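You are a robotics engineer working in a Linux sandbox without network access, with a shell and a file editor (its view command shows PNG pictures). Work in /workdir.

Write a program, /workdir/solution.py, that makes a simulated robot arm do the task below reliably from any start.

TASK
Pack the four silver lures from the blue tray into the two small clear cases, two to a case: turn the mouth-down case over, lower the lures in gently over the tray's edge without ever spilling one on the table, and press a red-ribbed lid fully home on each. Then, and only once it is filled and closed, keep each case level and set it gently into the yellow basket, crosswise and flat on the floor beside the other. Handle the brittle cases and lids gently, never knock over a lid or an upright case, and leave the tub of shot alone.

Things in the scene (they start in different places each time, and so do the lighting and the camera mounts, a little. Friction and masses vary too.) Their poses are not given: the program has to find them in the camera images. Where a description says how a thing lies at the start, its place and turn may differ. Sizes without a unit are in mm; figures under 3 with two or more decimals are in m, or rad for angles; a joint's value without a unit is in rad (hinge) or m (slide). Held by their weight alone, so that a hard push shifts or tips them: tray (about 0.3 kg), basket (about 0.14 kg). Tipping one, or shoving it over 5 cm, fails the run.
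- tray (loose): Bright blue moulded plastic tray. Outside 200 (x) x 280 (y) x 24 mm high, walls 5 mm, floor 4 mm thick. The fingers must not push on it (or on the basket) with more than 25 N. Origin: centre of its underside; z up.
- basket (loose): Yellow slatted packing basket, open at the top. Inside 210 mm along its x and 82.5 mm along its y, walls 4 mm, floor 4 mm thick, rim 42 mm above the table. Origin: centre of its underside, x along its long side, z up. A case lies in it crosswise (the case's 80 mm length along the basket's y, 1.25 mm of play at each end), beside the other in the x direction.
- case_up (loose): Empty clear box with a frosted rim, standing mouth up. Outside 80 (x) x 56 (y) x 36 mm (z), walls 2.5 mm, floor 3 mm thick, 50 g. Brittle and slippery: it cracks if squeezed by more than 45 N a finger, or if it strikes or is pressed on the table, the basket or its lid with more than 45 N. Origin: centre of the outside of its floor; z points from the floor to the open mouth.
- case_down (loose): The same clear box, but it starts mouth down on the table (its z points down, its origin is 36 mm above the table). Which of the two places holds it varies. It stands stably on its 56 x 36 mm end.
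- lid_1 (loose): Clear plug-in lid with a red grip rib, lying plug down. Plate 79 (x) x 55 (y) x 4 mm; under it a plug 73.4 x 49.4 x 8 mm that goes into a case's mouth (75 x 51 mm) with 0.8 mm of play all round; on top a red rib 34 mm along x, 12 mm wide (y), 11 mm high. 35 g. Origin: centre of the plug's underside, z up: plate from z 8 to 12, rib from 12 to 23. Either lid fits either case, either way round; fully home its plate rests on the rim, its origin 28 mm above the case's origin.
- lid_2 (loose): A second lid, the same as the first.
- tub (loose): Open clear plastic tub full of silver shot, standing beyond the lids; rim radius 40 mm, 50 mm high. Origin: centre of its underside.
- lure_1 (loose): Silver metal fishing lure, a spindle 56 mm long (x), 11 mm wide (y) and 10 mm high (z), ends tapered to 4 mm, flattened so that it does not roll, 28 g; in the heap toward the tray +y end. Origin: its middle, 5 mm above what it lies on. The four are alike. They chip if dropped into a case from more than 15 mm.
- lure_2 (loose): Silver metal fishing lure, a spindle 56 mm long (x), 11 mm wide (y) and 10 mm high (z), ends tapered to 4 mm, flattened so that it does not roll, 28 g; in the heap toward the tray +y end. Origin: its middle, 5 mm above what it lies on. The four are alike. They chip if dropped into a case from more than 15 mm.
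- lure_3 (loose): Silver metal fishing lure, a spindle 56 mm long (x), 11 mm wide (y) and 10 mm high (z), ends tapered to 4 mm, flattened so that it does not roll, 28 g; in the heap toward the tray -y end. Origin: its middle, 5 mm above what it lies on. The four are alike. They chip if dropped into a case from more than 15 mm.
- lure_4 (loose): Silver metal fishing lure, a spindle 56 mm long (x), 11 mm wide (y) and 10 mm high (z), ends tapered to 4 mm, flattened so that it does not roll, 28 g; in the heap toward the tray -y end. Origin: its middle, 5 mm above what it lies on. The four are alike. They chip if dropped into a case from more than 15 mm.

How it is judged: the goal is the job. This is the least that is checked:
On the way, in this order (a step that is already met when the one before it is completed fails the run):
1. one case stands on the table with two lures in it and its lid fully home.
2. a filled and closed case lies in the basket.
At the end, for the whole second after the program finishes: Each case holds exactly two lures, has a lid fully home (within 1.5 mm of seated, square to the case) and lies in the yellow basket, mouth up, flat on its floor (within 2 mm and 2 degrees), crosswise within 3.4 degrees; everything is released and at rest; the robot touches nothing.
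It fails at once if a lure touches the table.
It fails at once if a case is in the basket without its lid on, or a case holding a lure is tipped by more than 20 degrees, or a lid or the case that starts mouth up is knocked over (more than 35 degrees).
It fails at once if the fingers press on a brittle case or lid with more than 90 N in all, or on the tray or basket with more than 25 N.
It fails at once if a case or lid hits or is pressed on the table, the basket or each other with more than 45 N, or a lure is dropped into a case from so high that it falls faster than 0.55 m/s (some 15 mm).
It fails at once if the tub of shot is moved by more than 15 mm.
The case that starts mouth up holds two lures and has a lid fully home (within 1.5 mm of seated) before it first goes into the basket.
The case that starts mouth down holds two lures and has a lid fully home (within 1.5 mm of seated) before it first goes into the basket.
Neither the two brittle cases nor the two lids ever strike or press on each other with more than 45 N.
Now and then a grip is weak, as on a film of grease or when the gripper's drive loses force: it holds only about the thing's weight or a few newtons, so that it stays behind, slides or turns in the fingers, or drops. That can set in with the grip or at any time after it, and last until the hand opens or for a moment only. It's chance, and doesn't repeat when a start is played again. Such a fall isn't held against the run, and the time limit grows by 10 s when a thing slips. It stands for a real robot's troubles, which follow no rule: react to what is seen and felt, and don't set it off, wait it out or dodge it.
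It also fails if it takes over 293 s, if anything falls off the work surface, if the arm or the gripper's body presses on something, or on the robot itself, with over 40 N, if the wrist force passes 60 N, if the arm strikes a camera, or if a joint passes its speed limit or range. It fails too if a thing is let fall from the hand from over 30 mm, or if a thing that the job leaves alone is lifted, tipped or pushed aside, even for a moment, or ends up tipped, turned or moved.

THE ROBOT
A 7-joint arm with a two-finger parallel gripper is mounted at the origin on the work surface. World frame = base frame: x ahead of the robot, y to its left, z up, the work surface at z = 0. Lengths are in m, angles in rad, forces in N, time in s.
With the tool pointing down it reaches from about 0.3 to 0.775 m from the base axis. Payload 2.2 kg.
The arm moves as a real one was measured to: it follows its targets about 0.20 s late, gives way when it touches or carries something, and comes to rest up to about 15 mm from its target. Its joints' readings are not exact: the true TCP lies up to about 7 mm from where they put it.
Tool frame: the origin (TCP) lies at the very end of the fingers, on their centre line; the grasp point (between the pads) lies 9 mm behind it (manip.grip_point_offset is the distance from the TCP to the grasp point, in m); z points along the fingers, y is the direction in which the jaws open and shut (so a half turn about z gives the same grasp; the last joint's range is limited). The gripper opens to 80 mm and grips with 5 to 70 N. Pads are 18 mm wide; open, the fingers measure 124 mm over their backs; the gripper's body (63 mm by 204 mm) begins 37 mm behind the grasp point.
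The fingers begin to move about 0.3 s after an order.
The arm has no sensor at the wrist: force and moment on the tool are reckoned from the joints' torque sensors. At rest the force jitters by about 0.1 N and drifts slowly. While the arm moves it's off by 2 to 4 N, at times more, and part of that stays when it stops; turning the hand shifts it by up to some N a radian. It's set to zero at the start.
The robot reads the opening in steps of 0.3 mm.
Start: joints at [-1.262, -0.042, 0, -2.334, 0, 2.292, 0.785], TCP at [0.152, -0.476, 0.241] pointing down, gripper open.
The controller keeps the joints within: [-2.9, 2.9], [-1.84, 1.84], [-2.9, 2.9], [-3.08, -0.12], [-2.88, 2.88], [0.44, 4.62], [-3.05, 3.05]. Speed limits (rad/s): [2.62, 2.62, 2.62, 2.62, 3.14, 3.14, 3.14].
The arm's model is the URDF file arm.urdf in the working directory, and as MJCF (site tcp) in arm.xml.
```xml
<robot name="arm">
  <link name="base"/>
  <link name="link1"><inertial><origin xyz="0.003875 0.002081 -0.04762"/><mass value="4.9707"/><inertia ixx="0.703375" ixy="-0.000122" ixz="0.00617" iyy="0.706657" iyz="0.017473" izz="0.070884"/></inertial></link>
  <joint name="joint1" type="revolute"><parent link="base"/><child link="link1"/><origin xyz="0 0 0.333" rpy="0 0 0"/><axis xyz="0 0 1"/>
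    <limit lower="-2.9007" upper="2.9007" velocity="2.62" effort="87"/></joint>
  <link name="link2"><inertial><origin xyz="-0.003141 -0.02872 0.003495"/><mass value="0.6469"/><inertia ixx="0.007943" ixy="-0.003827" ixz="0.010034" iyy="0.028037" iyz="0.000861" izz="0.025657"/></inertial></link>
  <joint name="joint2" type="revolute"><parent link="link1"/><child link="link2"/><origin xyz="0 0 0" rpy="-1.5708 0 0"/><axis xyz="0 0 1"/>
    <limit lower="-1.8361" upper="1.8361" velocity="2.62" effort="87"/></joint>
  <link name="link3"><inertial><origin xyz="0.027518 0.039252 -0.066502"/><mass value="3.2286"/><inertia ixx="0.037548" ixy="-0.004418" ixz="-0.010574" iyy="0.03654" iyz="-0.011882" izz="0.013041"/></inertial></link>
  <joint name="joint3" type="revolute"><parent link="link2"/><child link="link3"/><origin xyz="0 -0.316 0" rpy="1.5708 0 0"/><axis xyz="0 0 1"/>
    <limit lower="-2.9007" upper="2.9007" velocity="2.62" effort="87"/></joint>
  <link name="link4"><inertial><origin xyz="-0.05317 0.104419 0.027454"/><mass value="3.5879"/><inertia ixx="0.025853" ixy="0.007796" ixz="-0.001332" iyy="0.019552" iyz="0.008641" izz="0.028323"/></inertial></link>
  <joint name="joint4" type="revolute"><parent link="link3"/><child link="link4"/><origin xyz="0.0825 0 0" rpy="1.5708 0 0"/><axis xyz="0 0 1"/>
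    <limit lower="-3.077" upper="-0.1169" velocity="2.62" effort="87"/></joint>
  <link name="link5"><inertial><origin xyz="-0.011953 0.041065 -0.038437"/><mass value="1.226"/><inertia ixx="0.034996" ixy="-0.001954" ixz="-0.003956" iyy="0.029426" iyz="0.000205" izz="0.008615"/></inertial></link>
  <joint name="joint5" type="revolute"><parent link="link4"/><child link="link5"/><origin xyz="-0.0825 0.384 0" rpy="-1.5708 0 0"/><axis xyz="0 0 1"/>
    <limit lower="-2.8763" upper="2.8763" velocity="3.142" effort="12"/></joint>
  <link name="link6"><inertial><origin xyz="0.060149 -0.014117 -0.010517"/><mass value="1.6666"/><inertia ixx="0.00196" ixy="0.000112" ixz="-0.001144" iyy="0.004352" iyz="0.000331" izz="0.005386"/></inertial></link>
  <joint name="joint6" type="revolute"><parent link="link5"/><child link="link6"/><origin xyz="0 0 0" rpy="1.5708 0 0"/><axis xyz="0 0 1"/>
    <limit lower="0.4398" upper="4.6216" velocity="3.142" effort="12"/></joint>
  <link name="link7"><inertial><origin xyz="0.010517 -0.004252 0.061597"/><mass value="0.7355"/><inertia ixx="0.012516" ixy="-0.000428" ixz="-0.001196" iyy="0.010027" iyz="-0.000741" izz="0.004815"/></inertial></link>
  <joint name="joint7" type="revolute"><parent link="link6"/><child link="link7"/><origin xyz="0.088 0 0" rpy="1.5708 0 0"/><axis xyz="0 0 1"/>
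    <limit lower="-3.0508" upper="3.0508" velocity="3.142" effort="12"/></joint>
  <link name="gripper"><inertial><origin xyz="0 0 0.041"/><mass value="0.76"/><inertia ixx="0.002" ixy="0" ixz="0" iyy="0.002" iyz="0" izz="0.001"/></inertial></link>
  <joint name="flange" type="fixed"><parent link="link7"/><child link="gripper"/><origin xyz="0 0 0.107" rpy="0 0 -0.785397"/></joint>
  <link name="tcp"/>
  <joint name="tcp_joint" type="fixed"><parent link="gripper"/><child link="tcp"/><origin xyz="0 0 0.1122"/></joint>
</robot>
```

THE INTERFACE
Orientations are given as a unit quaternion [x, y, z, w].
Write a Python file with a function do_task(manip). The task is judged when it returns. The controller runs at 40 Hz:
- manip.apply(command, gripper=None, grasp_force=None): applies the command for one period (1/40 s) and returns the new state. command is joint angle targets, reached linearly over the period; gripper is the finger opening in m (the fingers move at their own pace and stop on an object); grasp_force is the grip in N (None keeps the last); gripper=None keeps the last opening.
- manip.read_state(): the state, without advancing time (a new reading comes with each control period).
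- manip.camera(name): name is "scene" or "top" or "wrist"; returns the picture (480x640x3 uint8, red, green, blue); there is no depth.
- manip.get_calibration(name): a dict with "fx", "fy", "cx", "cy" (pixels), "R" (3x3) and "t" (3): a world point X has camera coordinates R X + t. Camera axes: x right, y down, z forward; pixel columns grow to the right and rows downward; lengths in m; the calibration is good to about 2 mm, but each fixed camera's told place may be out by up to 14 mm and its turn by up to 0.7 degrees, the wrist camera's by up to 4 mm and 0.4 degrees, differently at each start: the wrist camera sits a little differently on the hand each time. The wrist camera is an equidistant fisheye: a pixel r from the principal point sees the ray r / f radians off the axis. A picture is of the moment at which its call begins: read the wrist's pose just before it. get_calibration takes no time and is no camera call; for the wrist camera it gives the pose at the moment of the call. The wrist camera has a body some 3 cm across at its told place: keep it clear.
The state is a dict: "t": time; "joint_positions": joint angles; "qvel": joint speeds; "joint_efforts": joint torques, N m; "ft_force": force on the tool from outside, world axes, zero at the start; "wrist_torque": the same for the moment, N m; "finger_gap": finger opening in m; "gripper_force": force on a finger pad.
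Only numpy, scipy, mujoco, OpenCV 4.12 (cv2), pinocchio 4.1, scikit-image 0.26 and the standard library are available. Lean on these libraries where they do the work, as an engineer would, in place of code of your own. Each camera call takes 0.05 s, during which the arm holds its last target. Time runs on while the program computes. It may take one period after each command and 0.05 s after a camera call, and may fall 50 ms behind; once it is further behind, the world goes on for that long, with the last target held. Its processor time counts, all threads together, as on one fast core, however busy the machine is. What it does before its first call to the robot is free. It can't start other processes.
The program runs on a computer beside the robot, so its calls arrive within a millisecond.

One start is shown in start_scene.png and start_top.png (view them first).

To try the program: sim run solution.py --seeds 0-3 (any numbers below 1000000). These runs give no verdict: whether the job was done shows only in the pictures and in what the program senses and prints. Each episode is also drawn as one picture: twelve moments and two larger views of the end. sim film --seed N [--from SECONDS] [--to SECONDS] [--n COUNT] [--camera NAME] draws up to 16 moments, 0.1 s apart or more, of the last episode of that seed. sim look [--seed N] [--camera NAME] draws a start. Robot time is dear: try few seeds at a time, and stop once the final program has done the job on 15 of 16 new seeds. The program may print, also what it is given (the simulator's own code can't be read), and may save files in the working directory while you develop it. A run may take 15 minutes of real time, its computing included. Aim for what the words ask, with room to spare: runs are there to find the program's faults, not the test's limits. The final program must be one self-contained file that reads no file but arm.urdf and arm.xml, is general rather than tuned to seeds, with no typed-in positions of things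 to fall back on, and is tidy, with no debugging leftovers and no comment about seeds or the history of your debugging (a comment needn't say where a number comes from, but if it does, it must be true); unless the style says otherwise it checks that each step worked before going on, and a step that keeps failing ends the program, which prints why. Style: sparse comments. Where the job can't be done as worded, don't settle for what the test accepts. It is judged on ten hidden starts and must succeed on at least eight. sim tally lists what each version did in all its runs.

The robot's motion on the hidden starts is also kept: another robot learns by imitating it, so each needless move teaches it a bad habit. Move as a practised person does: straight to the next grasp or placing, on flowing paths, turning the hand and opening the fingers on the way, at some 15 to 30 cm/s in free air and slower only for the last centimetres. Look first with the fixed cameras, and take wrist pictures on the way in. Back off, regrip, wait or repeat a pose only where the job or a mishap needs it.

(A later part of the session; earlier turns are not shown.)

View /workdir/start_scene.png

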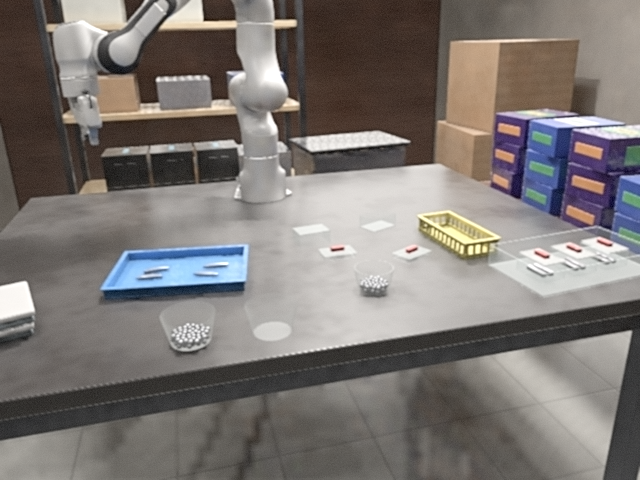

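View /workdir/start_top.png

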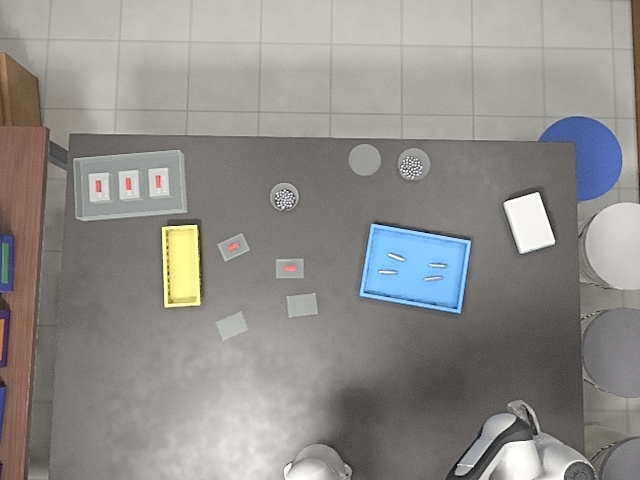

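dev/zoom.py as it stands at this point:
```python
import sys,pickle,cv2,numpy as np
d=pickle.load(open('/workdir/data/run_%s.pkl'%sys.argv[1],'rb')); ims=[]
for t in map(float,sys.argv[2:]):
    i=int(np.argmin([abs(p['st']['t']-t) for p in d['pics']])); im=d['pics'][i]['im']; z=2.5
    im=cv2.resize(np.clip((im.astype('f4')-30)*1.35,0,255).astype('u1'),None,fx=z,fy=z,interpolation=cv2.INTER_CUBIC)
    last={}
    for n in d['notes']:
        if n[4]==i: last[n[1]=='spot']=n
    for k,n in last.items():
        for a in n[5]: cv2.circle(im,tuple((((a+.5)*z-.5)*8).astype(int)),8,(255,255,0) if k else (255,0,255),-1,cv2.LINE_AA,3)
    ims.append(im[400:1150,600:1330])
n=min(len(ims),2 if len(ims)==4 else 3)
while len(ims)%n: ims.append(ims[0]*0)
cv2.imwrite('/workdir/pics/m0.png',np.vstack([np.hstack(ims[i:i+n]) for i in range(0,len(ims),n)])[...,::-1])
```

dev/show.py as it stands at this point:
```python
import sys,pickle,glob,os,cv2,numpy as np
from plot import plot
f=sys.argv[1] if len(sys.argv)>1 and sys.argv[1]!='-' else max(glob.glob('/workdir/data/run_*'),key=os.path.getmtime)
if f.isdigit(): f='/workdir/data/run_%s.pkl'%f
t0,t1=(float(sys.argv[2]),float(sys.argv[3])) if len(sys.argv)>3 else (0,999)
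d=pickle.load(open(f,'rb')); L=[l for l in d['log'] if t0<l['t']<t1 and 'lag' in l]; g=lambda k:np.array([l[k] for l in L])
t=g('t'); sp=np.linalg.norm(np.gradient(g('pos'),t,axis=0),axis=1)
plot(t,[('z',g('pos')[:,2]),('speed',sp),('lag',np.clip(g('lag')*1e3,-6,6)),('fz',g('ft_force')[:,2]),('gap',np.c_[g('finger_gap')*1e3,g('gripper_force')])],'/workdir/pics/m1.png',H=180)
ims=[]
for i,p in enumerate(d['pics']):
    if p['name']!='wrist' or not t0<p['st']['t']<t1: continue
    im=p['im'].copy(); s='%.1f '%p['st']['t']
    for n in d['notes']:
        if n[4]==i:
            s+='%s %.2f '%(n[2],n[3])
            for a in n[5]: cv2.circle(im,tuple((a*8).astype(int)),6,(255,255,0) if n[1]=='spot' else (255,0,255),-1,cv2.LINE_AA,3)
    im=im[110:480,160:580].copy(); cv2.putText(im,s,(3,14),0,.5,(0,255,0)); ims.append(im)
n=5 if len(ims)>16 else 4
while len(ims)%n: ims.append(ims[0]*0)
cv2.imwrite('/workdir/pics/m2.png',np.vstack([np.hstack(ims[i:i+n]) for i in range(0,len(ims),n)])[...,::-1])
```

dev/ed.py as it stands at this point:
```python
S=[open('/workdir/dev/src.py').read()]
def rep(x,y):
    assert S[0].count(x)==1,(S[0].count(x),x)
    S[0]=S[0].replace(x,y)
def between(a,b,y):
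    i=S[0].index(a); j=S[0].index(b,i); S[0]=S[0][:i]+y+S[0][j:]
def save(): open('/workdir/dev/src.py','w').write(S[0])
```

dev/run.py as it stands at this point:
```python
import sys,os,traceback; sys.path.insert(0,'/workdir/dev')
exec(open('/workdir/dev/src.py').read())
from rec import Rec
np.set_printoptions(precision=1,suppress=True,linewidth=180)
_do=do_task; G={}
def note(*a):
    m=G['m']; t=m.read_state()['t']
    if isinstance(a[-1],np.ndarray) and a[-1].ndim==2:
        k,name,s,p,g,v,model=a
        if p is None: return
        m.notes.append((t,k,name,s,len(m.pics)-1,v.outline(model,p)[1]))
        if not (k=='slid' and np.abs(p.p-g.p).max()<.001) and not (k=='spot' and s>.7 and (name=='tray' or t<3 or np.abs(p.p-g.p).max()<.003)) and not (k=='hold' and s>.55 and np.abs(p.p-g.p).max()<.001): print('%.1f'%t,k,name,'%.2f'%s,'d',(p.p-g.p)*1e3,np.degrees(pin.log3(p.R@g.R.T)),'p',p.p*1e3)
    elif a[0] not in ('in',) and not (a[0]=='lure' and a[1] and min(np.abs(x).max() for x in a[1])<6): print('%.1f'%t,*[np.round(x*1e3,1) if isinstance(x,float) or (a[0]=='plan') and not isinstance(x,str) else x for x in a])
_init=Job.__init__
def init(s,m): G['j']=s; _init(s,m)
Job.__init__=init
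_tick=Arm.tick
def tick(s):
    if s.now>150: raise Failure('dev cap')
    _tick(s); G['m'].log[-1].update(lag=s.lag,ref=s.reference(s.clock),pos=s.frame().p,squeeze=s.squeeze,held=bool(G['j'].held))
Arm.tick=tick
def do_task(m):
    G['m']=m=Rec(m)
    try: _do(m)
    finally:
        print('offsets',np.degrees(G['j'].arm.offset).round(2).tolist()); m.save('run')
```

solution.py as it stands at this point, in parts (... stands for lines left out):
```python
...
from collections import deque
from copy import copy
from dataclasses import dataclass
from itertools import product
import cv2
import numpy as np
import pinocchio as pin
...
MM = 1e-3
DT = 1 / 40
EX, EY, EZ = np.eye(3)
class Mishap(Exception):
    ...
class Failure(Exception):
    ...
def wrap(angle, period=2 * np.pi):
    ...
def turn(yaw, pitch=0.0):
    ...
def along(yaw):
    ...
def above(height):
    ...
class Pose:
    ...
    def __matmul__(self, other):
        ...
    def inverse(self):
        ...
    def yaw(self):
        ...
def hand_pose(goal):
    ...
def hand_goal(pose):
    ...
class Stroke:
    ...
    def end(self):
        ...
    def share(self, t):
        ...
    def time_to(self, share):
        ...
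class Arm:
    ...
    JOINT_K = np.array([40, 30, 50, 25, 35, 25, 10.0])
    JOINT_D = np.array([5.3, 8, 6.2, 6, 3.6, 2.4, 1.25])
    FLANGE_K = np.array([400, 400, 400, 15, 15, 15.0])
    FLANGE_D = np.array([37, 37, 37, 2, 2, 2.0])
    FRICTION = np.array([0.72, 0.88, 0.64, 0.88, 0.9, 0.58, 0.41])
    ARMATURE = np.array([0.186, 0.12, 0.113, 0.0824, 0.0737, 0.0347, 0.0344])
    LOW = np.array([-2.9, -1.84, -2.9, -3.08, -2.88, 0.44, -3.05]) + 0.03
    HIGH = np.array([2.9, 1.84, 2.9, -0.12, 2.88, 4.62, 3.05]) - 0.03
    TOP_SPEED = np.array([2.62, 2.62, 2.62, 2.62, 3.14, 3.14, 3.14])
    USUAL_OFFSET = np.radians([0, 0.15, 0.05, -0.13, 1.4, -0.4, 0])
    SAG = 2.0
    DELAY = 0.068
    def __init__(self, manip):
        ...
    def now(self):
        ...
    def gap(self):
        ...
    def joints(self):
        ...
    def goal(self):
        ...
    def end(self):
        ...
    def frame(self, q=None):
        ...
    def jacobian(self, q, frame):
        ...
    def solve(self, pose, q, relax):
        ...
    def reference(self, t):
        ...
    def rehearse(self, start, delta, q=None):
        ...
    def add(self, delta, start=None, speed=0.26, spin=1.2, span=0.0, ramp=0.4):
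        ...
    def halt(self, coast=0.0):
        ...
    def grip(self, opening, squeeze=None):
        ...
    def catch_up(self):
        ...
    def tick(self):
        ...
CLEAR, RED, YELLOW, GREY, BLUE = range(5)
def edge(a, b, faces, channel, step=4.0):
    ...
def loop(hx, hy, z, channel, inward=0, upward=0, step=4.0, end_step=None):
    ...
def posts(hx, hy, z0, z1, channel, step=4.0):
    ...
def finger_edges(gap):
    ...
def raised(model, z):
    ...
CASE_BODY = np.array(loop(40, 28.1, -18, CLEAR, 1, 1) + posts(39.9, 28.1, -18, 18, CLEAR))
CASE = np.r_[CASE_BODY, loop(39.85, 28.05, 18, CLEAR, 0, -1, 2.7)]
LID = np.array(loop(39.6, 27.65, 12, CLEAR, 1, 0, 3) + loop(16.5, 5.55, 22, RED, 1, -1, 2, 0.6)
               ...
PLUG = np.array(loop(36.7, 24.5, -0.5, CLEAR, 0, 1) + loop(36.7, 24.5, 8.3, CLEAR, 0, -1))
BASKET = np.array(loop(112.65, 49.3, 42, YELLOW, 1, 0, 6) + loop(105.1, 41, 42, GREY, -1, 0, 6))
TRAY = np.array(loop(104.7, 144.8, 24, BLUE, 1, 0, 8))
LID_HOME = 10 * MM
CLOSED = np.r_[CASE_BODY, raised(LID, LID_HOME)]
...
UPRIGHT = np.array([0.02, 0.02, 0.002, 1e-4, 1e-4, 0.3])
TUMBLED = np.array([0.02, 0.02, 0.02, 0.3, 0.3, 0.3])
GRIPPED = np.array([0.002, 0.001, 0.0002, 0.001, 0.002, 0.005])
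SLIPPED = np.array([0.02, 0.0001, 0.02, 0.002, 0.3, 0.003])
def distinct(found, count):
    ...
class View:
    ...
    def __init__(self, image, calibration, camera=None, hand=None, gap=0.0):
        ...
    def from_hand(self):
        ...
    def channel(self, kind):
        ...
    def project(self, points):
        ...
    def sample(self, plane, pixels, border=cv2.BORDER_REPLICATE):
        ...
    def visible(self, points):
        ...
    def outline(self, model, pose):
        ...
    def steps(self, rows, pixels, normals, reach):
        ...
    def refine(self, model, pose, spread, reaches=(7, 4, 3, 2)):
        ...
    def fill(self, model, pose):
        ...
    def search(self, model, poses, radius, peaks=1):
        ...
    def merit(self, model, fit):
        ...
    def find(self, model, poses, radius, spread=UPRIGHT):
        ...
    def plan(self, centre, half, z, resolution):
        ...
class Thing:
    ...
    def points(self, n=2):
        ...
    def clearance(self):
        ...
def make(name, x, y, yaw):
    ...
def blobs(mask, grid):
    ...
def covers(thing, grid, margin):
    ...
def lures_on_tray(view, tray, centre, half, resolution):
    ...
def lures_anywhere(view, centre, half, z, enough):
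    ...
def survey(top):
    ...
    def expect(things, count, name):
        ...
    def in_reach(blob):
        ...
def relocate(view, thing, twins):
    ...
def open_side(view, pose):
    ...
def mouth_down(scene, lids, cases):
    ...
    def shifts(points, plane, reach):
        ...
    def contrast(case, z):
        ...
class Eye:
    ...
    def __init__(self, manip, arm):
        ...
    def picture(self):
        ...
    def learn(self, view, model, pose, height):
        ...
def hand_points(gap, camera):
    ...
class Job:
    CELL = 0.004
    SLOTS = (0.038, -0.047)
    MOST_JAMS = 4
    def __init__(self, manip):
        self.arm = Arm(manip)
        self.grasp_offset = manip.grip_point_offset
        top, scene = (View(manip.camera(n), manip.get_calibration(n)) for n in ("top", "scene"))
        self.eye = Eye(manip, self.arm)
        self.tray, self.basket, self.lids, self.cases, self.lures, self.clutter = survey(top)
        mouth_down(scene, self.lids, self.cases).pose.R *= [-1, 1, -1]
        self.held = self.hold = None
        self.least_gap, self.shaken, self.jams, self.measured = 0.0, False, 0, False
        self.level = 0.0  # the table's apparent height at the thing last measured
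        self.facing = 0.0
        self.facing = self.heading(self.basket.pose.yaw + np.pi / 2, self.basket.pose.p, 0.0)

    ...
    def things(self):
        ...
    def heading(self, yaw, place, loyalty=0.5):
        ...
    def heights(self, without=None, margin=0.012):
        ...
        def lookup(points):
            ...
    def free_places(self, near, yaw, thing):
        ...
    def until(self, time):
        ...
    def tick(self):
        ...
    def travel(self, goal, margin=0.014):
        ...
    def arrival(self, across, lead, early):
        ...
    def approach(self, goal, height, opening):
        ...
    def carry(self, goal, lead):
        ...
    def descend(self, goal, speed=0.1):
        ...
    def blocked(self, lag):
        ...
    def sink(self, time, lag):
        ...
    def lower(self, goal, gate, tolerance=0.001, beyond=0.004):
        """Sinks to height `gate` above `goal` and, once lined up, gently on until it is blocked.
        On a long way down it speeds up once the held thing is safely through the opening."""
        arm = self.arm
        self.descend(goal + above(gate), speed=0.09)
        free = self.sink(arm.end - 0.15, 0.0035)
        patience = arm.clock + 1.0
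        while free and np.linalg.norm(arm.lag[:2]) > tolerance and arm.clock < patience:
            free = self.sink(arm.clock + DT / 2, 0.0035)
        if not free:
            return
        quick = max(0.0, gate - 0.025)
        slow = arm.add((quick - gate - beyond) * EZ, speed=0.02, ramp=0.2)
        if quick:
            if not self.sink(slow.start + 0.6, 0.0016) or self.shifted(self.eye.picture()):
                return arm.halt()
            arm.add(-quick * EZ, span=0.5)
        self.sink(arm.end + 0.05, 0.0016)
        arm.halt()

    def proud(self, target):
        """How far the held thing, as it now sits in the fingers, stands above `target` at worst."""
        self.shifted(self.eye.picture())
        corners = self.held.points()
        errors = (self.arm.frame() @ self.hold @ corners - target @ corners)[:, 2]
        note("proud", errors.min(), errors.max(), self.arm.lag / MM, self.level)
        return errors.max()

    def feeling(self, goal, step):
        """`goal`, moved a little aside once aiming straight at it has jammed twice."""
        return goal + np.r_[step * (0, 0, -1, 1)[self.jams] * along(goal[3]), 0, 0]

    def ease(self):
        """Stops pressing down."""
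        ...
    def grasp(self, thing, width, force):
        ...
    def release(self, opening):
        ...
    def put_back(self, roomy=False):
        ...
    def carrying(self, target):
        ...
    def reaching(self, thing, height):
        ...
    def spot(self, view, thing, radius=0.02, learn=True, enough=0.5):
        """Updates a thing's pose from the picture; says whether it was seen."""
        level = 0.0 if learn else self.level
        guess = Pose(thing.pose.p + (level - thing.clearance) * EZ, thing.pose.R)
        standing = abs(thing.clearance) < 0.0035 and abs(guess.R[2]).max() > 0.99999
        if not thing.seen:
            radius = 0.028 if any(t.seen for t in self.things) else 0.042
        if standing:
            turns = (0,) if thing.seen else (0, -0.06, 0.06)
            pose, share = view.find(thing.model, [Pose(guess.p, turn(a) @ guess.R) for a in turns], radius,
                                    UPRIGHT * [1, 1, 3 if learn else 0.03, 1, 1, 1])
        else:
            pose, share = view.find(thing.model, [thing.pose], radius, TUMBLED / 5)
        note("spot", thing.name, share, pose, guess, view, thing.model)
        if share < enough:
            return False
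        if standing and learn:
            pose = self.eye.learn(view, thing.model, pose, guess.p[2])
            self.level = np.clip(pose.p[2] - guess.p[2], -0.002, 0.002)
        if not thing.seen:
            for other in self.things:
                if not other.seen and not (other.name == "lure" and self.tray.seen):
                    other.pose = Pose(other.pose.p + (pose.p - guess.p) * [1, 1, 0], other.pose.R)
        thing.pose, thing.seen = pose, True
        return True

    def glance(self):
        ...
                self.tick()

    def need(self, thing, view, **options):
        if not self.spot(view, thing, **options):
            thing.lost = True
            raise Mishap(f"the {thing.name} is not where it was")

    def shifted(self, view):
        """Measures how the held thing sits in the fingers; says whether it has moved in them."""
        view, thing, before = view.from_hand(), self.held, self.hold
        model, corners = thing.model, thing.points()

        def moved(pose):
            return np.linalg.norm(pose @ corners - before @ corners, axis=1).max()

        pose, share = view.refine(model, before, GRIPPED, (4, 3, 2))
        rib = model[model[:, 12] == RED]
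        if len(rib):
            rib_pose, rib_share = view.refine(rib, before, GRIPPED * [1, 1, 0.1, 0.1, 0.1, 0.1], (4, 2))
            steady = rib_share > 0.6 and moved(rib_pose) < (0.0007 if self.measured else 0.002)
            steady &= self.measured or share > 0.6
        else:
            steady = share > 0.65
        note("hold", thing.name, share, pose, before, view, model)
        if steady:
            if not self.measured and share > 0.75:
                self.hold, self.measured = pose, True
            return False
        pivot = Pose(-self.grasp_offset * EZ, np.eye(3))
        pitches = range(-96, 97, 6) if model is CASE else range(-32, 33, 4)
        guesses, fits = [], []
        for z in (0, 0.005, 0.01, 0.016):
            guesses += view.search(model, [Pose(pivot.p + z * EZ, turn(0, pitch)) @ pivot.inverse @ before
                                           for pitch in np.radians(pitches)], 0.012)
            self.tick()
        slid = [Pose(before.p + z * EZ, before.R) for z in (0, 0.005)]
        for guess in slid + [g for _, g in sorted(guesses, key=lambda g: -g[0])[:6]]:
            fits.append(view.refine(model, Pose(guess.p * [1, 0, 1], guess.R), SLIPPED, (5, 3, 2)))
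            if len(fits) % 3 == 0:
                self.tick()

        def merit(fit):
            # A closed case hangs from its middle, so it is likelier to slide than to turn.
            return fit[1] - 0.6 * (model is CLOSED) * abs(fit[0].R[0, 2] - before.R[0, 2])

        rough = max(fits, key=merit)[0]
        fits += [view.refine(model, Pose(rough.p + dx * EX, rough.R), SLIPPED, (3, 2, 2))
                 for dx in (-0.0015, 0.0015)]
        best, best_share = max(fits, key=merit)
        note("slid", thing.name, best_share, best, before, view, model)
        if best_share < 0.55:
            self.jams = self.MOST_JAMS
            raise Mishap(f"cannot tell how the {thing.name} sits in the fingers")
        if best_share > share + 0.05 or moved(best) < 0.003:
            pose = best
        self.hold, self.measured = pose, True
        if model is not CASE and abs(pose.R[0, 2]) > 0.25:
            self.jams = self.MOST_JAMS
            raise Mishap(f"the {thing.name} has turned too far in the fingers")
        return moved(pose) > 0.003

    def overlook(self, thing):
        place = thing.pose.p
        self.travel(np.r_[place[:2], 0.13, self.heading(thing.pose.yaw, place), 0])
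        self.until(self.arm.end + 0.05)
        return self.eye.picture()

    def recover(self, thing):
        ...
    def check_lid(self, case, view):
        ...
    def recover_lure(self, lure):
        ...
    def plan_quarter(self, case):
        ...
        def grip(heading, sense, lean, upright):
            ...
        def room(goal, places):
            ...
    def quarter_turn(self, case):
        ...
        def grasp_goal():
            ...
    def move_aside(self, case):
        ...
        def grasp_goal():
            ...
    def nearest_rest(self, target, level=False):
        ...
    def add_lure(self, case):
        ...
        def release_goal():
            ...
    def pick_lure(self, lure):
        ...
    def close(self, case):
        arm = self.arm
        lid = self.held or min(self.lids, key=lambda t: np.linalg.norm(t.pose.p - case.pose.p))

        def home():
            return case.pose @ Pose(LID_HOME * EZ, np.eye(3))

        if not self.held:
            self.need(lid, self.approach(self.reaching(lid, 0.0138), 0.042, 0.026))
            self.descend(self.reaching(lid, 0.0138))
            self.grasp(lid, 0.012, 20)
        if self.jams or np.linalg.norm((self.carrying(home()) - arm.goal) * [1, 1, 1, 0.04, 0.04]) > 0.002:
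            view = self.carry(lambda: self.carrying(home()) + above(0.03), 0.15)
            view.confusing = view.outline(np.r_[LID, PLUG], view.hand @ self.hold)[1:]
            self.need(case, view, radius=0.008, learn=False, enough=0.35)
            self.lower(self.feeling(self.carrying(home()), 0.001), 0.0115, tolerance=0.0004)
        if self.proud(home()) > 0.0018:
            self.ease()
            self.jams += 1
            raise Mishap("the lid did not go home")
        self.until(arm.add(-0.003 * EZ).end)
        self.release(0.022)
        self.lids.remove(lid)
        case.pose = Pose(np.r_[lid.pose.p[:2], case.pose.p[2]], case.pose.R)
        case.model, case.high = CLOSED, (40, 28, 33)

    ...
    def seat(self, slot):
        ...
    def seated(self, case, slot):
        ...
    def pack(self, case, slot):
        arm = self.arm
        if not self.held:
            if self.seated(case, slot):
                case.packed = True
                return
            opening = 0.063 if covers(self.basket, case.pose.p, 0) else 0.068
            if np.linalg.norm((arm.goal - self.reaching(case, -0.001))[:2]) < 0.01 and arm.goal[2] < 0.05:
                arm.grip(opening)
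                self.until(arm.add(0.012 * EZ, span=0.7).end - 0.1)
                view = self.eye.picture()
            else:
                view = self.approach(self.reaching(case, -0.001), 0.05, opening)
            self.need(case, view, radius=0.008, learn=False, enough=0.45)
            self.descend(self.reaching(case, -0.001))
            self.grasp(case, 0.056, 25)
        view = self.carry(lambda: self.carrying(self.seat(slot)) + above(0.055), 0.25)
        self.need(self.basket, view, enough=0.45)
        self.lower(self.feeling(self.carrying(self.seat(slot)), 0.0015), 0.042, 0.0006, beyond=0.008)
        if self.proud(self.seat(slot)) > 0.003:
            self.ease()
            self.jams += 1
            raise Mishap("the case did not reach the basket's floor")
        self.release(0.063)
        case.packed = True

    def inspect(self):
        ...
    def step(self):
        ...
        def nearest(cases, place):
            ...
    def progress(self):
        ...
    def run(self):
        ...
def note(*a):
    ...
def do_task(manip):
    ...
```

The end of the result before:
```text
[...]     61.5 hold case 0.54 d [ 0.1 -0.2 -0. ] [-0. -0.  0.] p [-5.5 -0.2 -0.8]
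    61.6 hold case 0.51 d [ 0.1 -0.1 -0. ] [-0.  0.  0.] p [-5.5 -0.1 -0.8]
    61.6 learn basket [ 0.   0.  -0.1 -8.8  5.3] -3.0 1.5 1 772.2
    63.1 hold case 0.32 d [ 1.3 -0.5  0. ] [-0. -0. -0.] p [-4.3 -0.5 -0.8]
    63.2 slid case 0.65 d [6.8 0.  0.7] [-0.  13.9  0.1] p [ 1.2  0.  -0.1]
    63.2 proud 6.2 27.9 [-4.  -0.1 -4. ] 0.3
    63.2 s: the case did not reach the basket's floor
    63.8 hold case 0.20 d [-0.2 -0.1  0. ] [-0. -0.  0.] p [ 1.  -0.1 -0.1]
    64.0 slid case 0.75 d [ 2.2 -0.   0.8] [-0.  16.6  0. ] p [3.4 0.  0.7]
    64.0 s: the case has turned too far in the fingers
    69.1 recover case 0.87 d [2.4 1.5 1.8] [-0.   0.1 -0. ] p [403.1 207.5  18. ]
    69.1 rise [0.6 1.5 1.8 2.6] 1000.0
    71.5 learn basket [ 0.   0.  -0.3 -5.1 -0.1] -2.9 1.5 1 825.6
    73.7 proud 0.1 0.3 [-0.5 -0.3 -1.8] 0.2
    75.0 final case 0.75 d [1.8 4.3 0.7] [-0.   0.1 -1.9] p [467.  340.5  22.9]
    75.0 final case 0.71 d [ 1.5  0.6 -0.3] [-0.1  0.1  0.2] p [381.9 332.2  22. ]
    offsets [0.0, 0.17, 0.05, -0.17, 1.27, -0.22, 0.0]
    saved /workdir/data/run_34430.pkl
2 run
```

```bash
cd /workdir; python3 dev/zoom.py 34430 57.5 58.4 59.9 60.7 61.5 63.1 63.8 71.5 73.7; python3 dev/show.py 34430 55 66
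```

View /workdir/pics/m0.png

View /workdir/pics/m1.png

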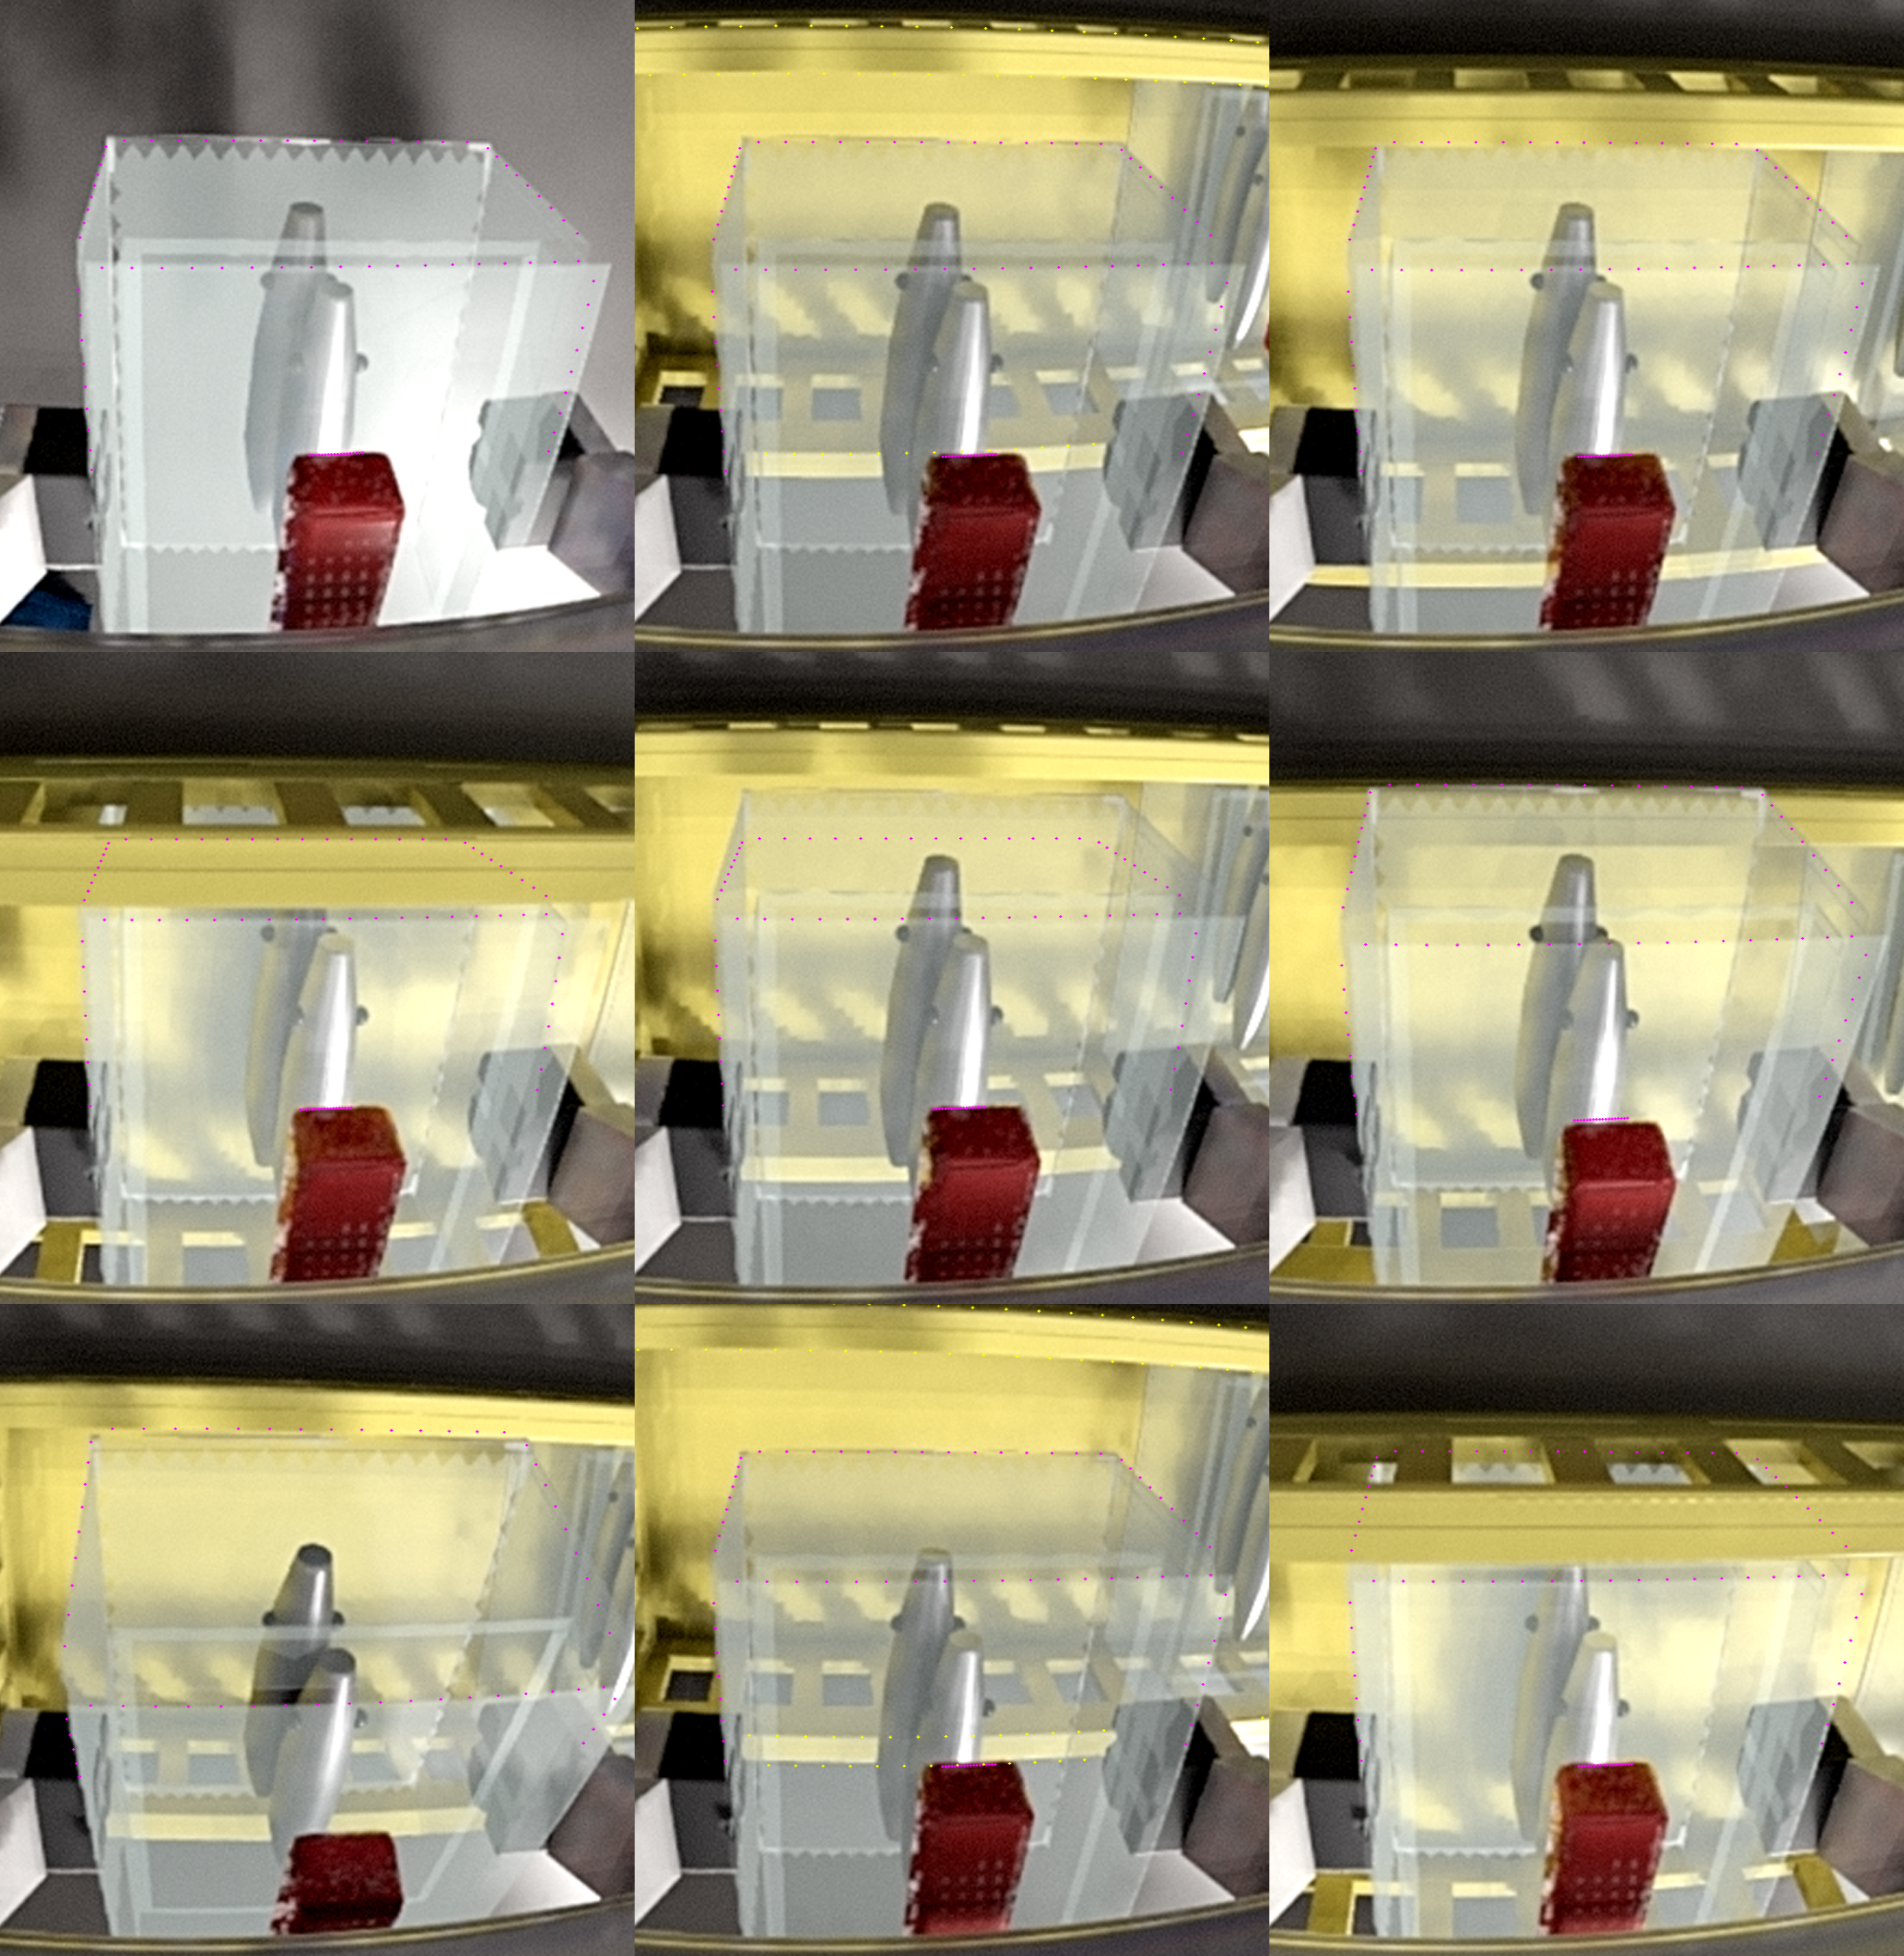

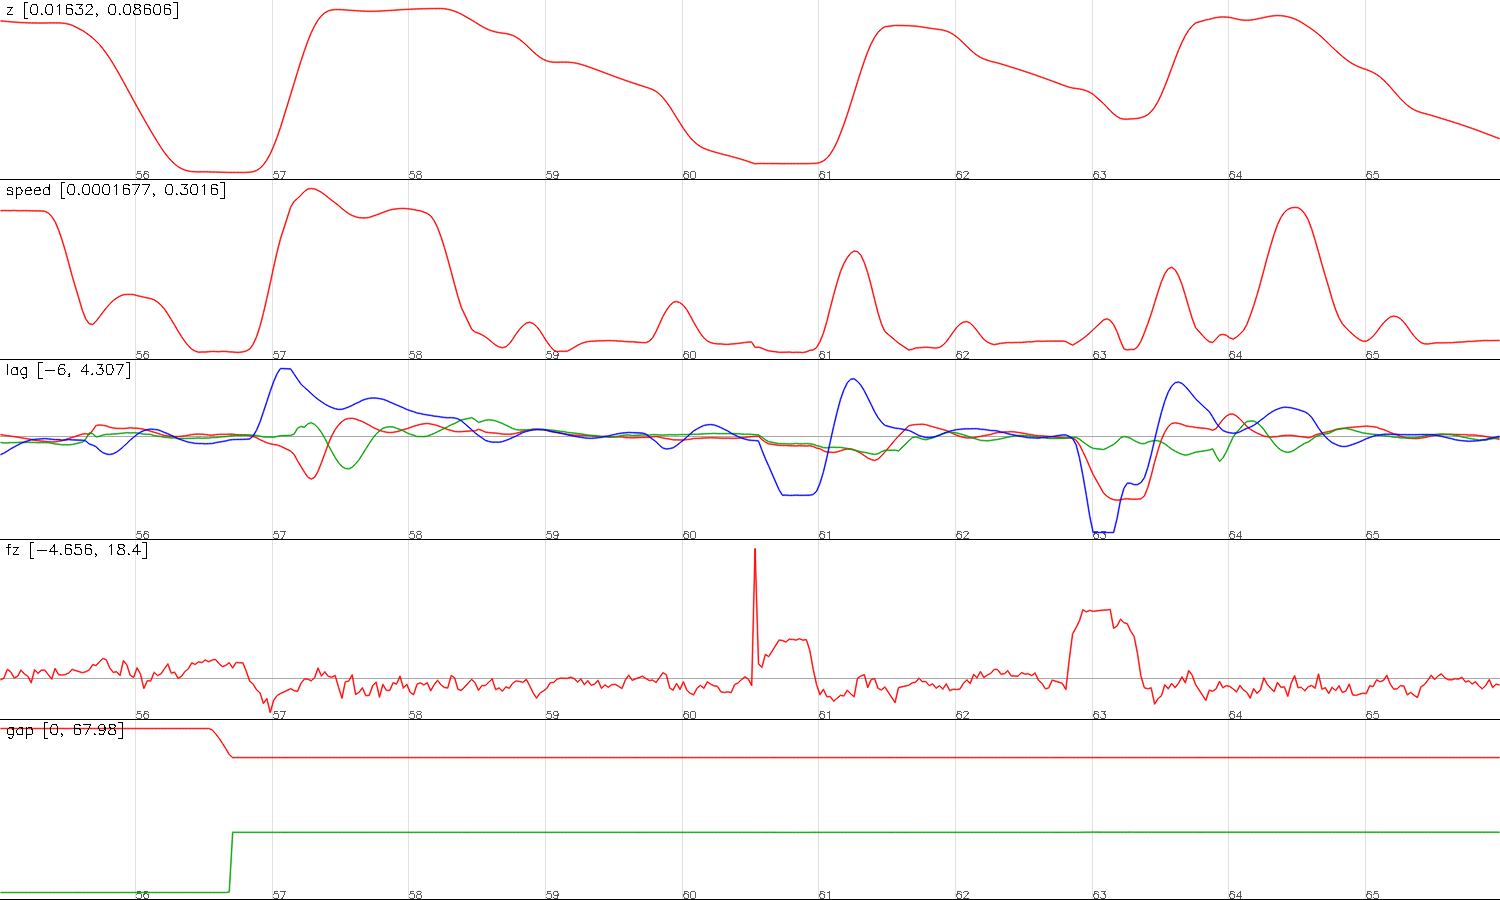

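```bash
cd /workdir/dev; python3 - <<'E'
from ed import *
rep("""        level = 0.0 if learn else self.level
        guess = Pose(thing.pose.p + (level - thing.clearance) * EZ, thing.pose.R)
""","""        guess = Pose(thing.pose.p - learn * thing.clearance * EZ, thing.pose.R)
""")
rep("""            self.level = np.clip(pose.p[2] - guess.p[2], -0.002, 0.002)
""","")
rep("""        self.level = 0.0  # the table's apparent height at the thing last measured
""","")
between("    def proud(self, target):","    def feeling(","""    def proud(self, target):
        \"\"\"How far the held thing stands above `target` at worst.\"\"\"
        corners = self.held.points()
        errors = (self.arm.frame() @ self.hold @ corners - target @ corners)[:, 2]
        note("proud", errors.min(), errors.max(), self.arm.lag / MM)
        return errors.max()

""")
rep("""            self.descend(self.reaching(lid, 0.0138))
""","""            if abs(lid.clearance) < 0.002:  # aim with the table's height as it appears at the lid
                for other in self.cases:
                    if other.model is CASE:
                        other.pose.p[2] += lid.clearance - other.clearance
            self.descend(self.reaching(lid, 0.0138))
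""")
rep("""        if self.proud(home()) > 0.0018:""","""        self.shifted(self.eye.picture())
        if self.proud(home()) > 0.0018:""")
rep("""        self.until(arm.add(-0.003 * EZ).end)
""","""        height = (arm.frame() @ self.hold).p[2] - LID_HOME
        self.until(arm.add(-0.003 * EZ).end)
""")
rep("np.r_[lid.pose.p[:2], case.pose.p[2]]","np.r_[lid.pose.p[:2], np.clip(height, 0.016, 0.02)]")
rep("""        if self.proud(self.seat(slot)) > 0.003:""","""        # The basket's rim hides the case now. If it has slid down, it meets the floor early.
        slid = self.rib_shift(self.eye.picture().from_hand()) > 0.0007
        if self.proud(self.seat(slot)) > (0.015 if slid else 0.0035):""")
between("    def shifted(self, view):","        pivot = Pose(","""    def moved(self, hold):
        corners = self.held.points()
        return np.linalg.norm(hold @ corners - self.hold @ corners, axis=1).max()

    def rib_shift(self, view):
        rib = self.held.model[self.held.model[:, 12] == RED]
        pose, share = view.refine(rib, self.hold, GRIPPED * [1, 1, 0.1, 0.1, 0.1, 0.1], (4, 2))
        return self.moved(pose) if share > 0.6 else np.inf

    def shifted(self, view):
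        \"\"\"Measures how the held thing sits in the fingers; says whether it has moved in them.\"\"\"
        view, thing, before = view.from_hand(), self.held, self.hold
        model = thing.model
        pose, share = view.refine(model, before, GRIPPED, (4, 3, 2))
        if model is CASE:
            steady = share > 0.65
        elif self.measured:
            steady = self.rib_shift(view) < 0.0007
        else:
            steady = share > 0.6 and self.rib_shift(view) < 0.002
        note("hold", thing.name, share, pose, before, view, model)
        if steady:
            if not self.measured:
                self.hold, self.measured = pose, True
            return False
""")
between("        if best_share < (0.4 if","    def overlook(","""        if best_share < (0.4 if self.moved(best) < 0.003 else 0.55):
            self.jams = self.MOST_JAMS
            raise Mishap(f"cannot tell how the {thing.name} sits in the fingers")
        if best_share > share + 0.1 or self.moved(best) < 0.003:
            pose = best
        shift = self.moved(pose)
        self.hold, self.measured = pose, True
        if model is not CASE and abs(pose.R[0, 2]) > (0.25 if model is LID else 0.07):
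            self.jams = self.MOST_JAMS
            raise Mishap(f"the {thing.name} has turned too far in the fingers")
        return shift > 0.003

""")
rep("""    def timed(self):
        return self.covariance[-1, -1] < 0.003 ** 2
""","""    def sharp(self):
        return self.delay + 2 * np.sqrt(self.covariance[-1, -1]) < 0.008
""")
rep("lead if self.eye.timed else","lead if self.eye.sharp else")
rep("nearly at rest until the shutter's delay is known.","nearly at rest unless the shutter is known to be fast.")
rep("""        S = H @ self.covariance @ H.T + view.covariance[:5, :5] + np.diag([4e-4, 4e-4, 6e-4, 3e-3, 3e-3]) ** 2
""","""        blur = (max(self.delay, 0) + 0.4 * np.sqrt(self.covariance[-1, -1])) * np.linalg.norm(effect[:3, -1])
        noise = np.hypot([4e-4, 4e-4, 6e-4, 3e-3, 3e-3], blur * np.array([0.15, 0.15, 0.4, 6, 6]))
        S = H @ self.covariance @ H.T + view.covariance[:5, :5] + np.diag(noise ** 2)
""")
rep("self.delay += x[10]","self.delay = max(0.0, self.delay + x[10])")
rep("(max(self.delay, 0) + 0.4","(self.delay + 0.4")
save()
E
cd ..; sed -i "s/a\[0\] not in ('in',)/a[0] not in ('in','plan') and not (a[0]=='learn' and t>4 and a[5]<9)/" dev/run.py;  sim run dev/run.py --seeds 26,28,29 | cut -c1-170 | grep -v "drawn" | head -150
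```

```text
seed 26: ran (73.1 s, 0.25 s of it while the program computed)
  peaks (forces smoothed over 0.04 s; joint_speed as a share of its limit): {'wrist_N': 9.05, 'joint_speed': 0.44}
  printed:
    2.2 learn case [  0.    0.   -3.7 -15.  -44.3] 3.0 12.0 8 769.0
    2.7 spot case 0.66 d [-0.9 -0.2 -1.3] [-0.  -0.  -0.4] p [453.9 -13.   16.7]
    3.3 spot case 0.65 d [-3.3  4.9  0.4] [ 0.  -0.   1.7] p [608.3 171.2  18.4]
    3.3 learn case [ 0.   0.  -0.4 -5.5  1.4] 0.0 9.8 0 639.2
    3.7 spot case 0.83 d [-2.4 -5.7 -0.5] [ 0.  -0.  -1.3] p [605.9 165.4  17.5]
    3.7 learn case [ 0.   0.   0.5 -3.8  7.6] 0.0 9.8 1 830.6
    7.6 set 0.6
    9.4 spot case 0.67 d [-0.  -1.2 -0. ] [-0.   0.   0.3] p [605.1 183.4  40. ]
    11.2 hold case 0.67 d [-1.1  0.2  0. ] [-0. -0.  0.] p [14.6  0.2  9.1]
    12.1 hold case 0.70 d [-1.3  0.2  0. ] [-0. -0.  0.] p [14.3  0.2  9.1]
    12.9 set 3.2
    43.0 spot lid 1.00 d [-1.3  3.   0.1] [-0.  -0.  -0.1] p [524.9  97.3   0.1]
    46.6 proud -0.3 -0.1 [-0.9  0.1 -1.9]
    53.1 proud 7.3 7.5 [-0.8 -0.2 -2. ]
    53.1 s: the lid did not go home
    55.3 proud -0.3 -0.2 [-0.5 -0.2 -1.9]
    58.6 hold case 0.28 d [0.8 0.  0. ] [ 0. -0. -0.] p [ 0.6  0.3 -0.4]
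    58.8 slid case 0.87 d [-0.7 -0.2  4.5] [ 0.  -0.3  0. ] p [-0.9  0.   4.1]
    59.4 spot basket 0.77 d [-5.   0.2  0.1] [ 0.  -0.   0.3] p [515.8 440.9   0.1]
    61.9 proud -0.3 -0.2 [-0.4 -0.2 -2. ]
    70.4 proud 0.9 1.0 [-0.4 -0.2 -1.6]
    71.7 final case 0.81 d [-0.   0.5  0.4] [-0.   0.  -0.1] p [554.2 438.   22.2]
    71.7 final case 0.61 d [ 0.   0.5 -1.7] [-0.   0.1 -0.4] p [469.9 444.2  20.7]
    offsets [0.0, 0.12, 0.08, -0.18, 1.68, -0.45, -0.0]
    saved /workdir/data/run_25672.pkl
seed 28: ran (65.97 s, 0.27 s of it while the program computed)
  peaks (forces smoothed over 0.04 s; joint_speed as a share of its limit): {'wrist_N': 8.79, 'joint_speed': 0.78}
  printed:
    2.4 learn case [ 0.   0.  -2.  -8.6  0.7] 3.0 12.0 0 982.7
    2.9 learn case [ 0.3 -0.8 -0.8 -5.9  1.9] 0.0 10.7 1 978.4
    3.2 learn case [-0.1 -0.   0.2 -2.2  0.7] 0.0 2.6 0 992.2
    7.1 set 0.8
    13.1 set 3.8
    17.1 spot case 0.70 d [ 3.5 -0.8  0.4] [-0.   0.  -0.2] p [616.6 102.1  18.4]
    40.2 spot case 0.56 d [-0.1  0.6 -0. ] [-0.  -0.  -0.5] p [617.2 103.1  18.7]
    41.7 proud -0.4 -0.3 [-0.5 -0.  -1.8]
    47.0 proud 7.0 7.2 [-0.7 -0.1 -1.7]
    47.0 s: the lid did not go home
    48.5 proud 7.1 7.3 [-0.8 -0.1 -1.8]
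    48.5 s: the lid did not go home
    50.3 proud -0.4 -0.2 [-0.7 -0.1 -1.9]
    51.7 spot case 0.68 d [0.5 0.3 0. ] [0. 0. 2.] p [434.6 105.4  17.6]
    54.0 spot basket 0.80 d [ 0.6  4.1 -0.9] [ 0.  0. -1.] p [427.3 331.6  -0.9]
    56.2 proud 0.5 0.6 [-0.3 -0.3 -1.7]
    63.2 proud -0.1 0.0 [-0.5 -0.4 -1.6]
    64.5 final case 0.69 d [1.  1.  0.7] [-0.   0.1 -2.3] p [465.7 336.8  22.5]
    64.5 final case 0.77 d [ 1.3  0.6 -0.2] [-0.1  0.1 -0.5] p [381.5 327.8  22. ]
    offsets [0.0, 0.18, 0.06, -0.16, 1.23, -0.18, 0.0]
    saved /workdir/data/run_34430.pkl
seed 29: ran (70.94 s, 0.42 s of it while the program computed)
  peaks (forces smoothed over 0.04 s; joint_speed as a share of its limit): {'wrist_N': 8.36, 'joint_speed': 0.66}
  printed:
    2.9 learn case [ 0.   0.  -0.4  5.8  4. ] 3.0 12.0 0 771.4
    3.2 spot case 0.82 d [-1.6 -4.1 -0. ] [-0.  -0.  -0.5] p [463.6  86.7  18. ]
    3.2 learn case [1.7 4.2 0.1 0.9 8.4] 2.6 11.0 5 826.0
    7.4 set 0.8
    9.8 spot case 0.68 d [-1.1 -0.1  0. ] [ 0.   0.  -0.1] p [461.9  86.   40. ]
    14.2 set -1.0
    34.5 spot case 0.97 d [ 2.7  3.5 -0.5] [ 0.   0.  -0.1] p [487.8 -37.4  17.5]
    47.6 proud -0.3 -0.1 [-1.   0.1 -1.9]
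    53.8 proud -0.5 -0.3 [-1.  -0.1 -1.7]
    55.2 spot case 0.69 d [-0.   0.3  0. ] [-0.   0.   0.9] p [445.6 106.7  17.9]
    57.8 spot basket 0.69 d [-0.5  2.7 -0.2] [ 0.  -0.  -0.4] p [432.5 404.6  -0.2]
    60.0 proud 0.3 0.4 [-0.5 -0.3 -2. ]
    66.2 spot basket 0.70 d [ 0.1 -0.2 -0.7] [ 0.  -0.   0.1] p [432.6 404.2  -0.7]
    67.3 hold case 0.54 d [-0.2  0.1  0.1] [ 0.  -0.   0.1] p [-0.1  0.1 -0.6]
    68.2 proud 1.2 1.4 [-0.5 -0.4 -2. ]
    69.5 final case 0.82 d [ 0.6  0.2 -1.1] [-0.   0.1 -1.1] p [471.7 403.9  21. ]
    69.5 final case 0.71 d [ 0.4  0.1 -1.1] [-0.1  0.1 -0.3] p [386.7 406.2  21.6]
    offsets [0.0, 0.19, 0.06, -0.17, 1.49, -0.38, -0.0]
    saved /workdir/data/run_43857.pkl
3 run
```

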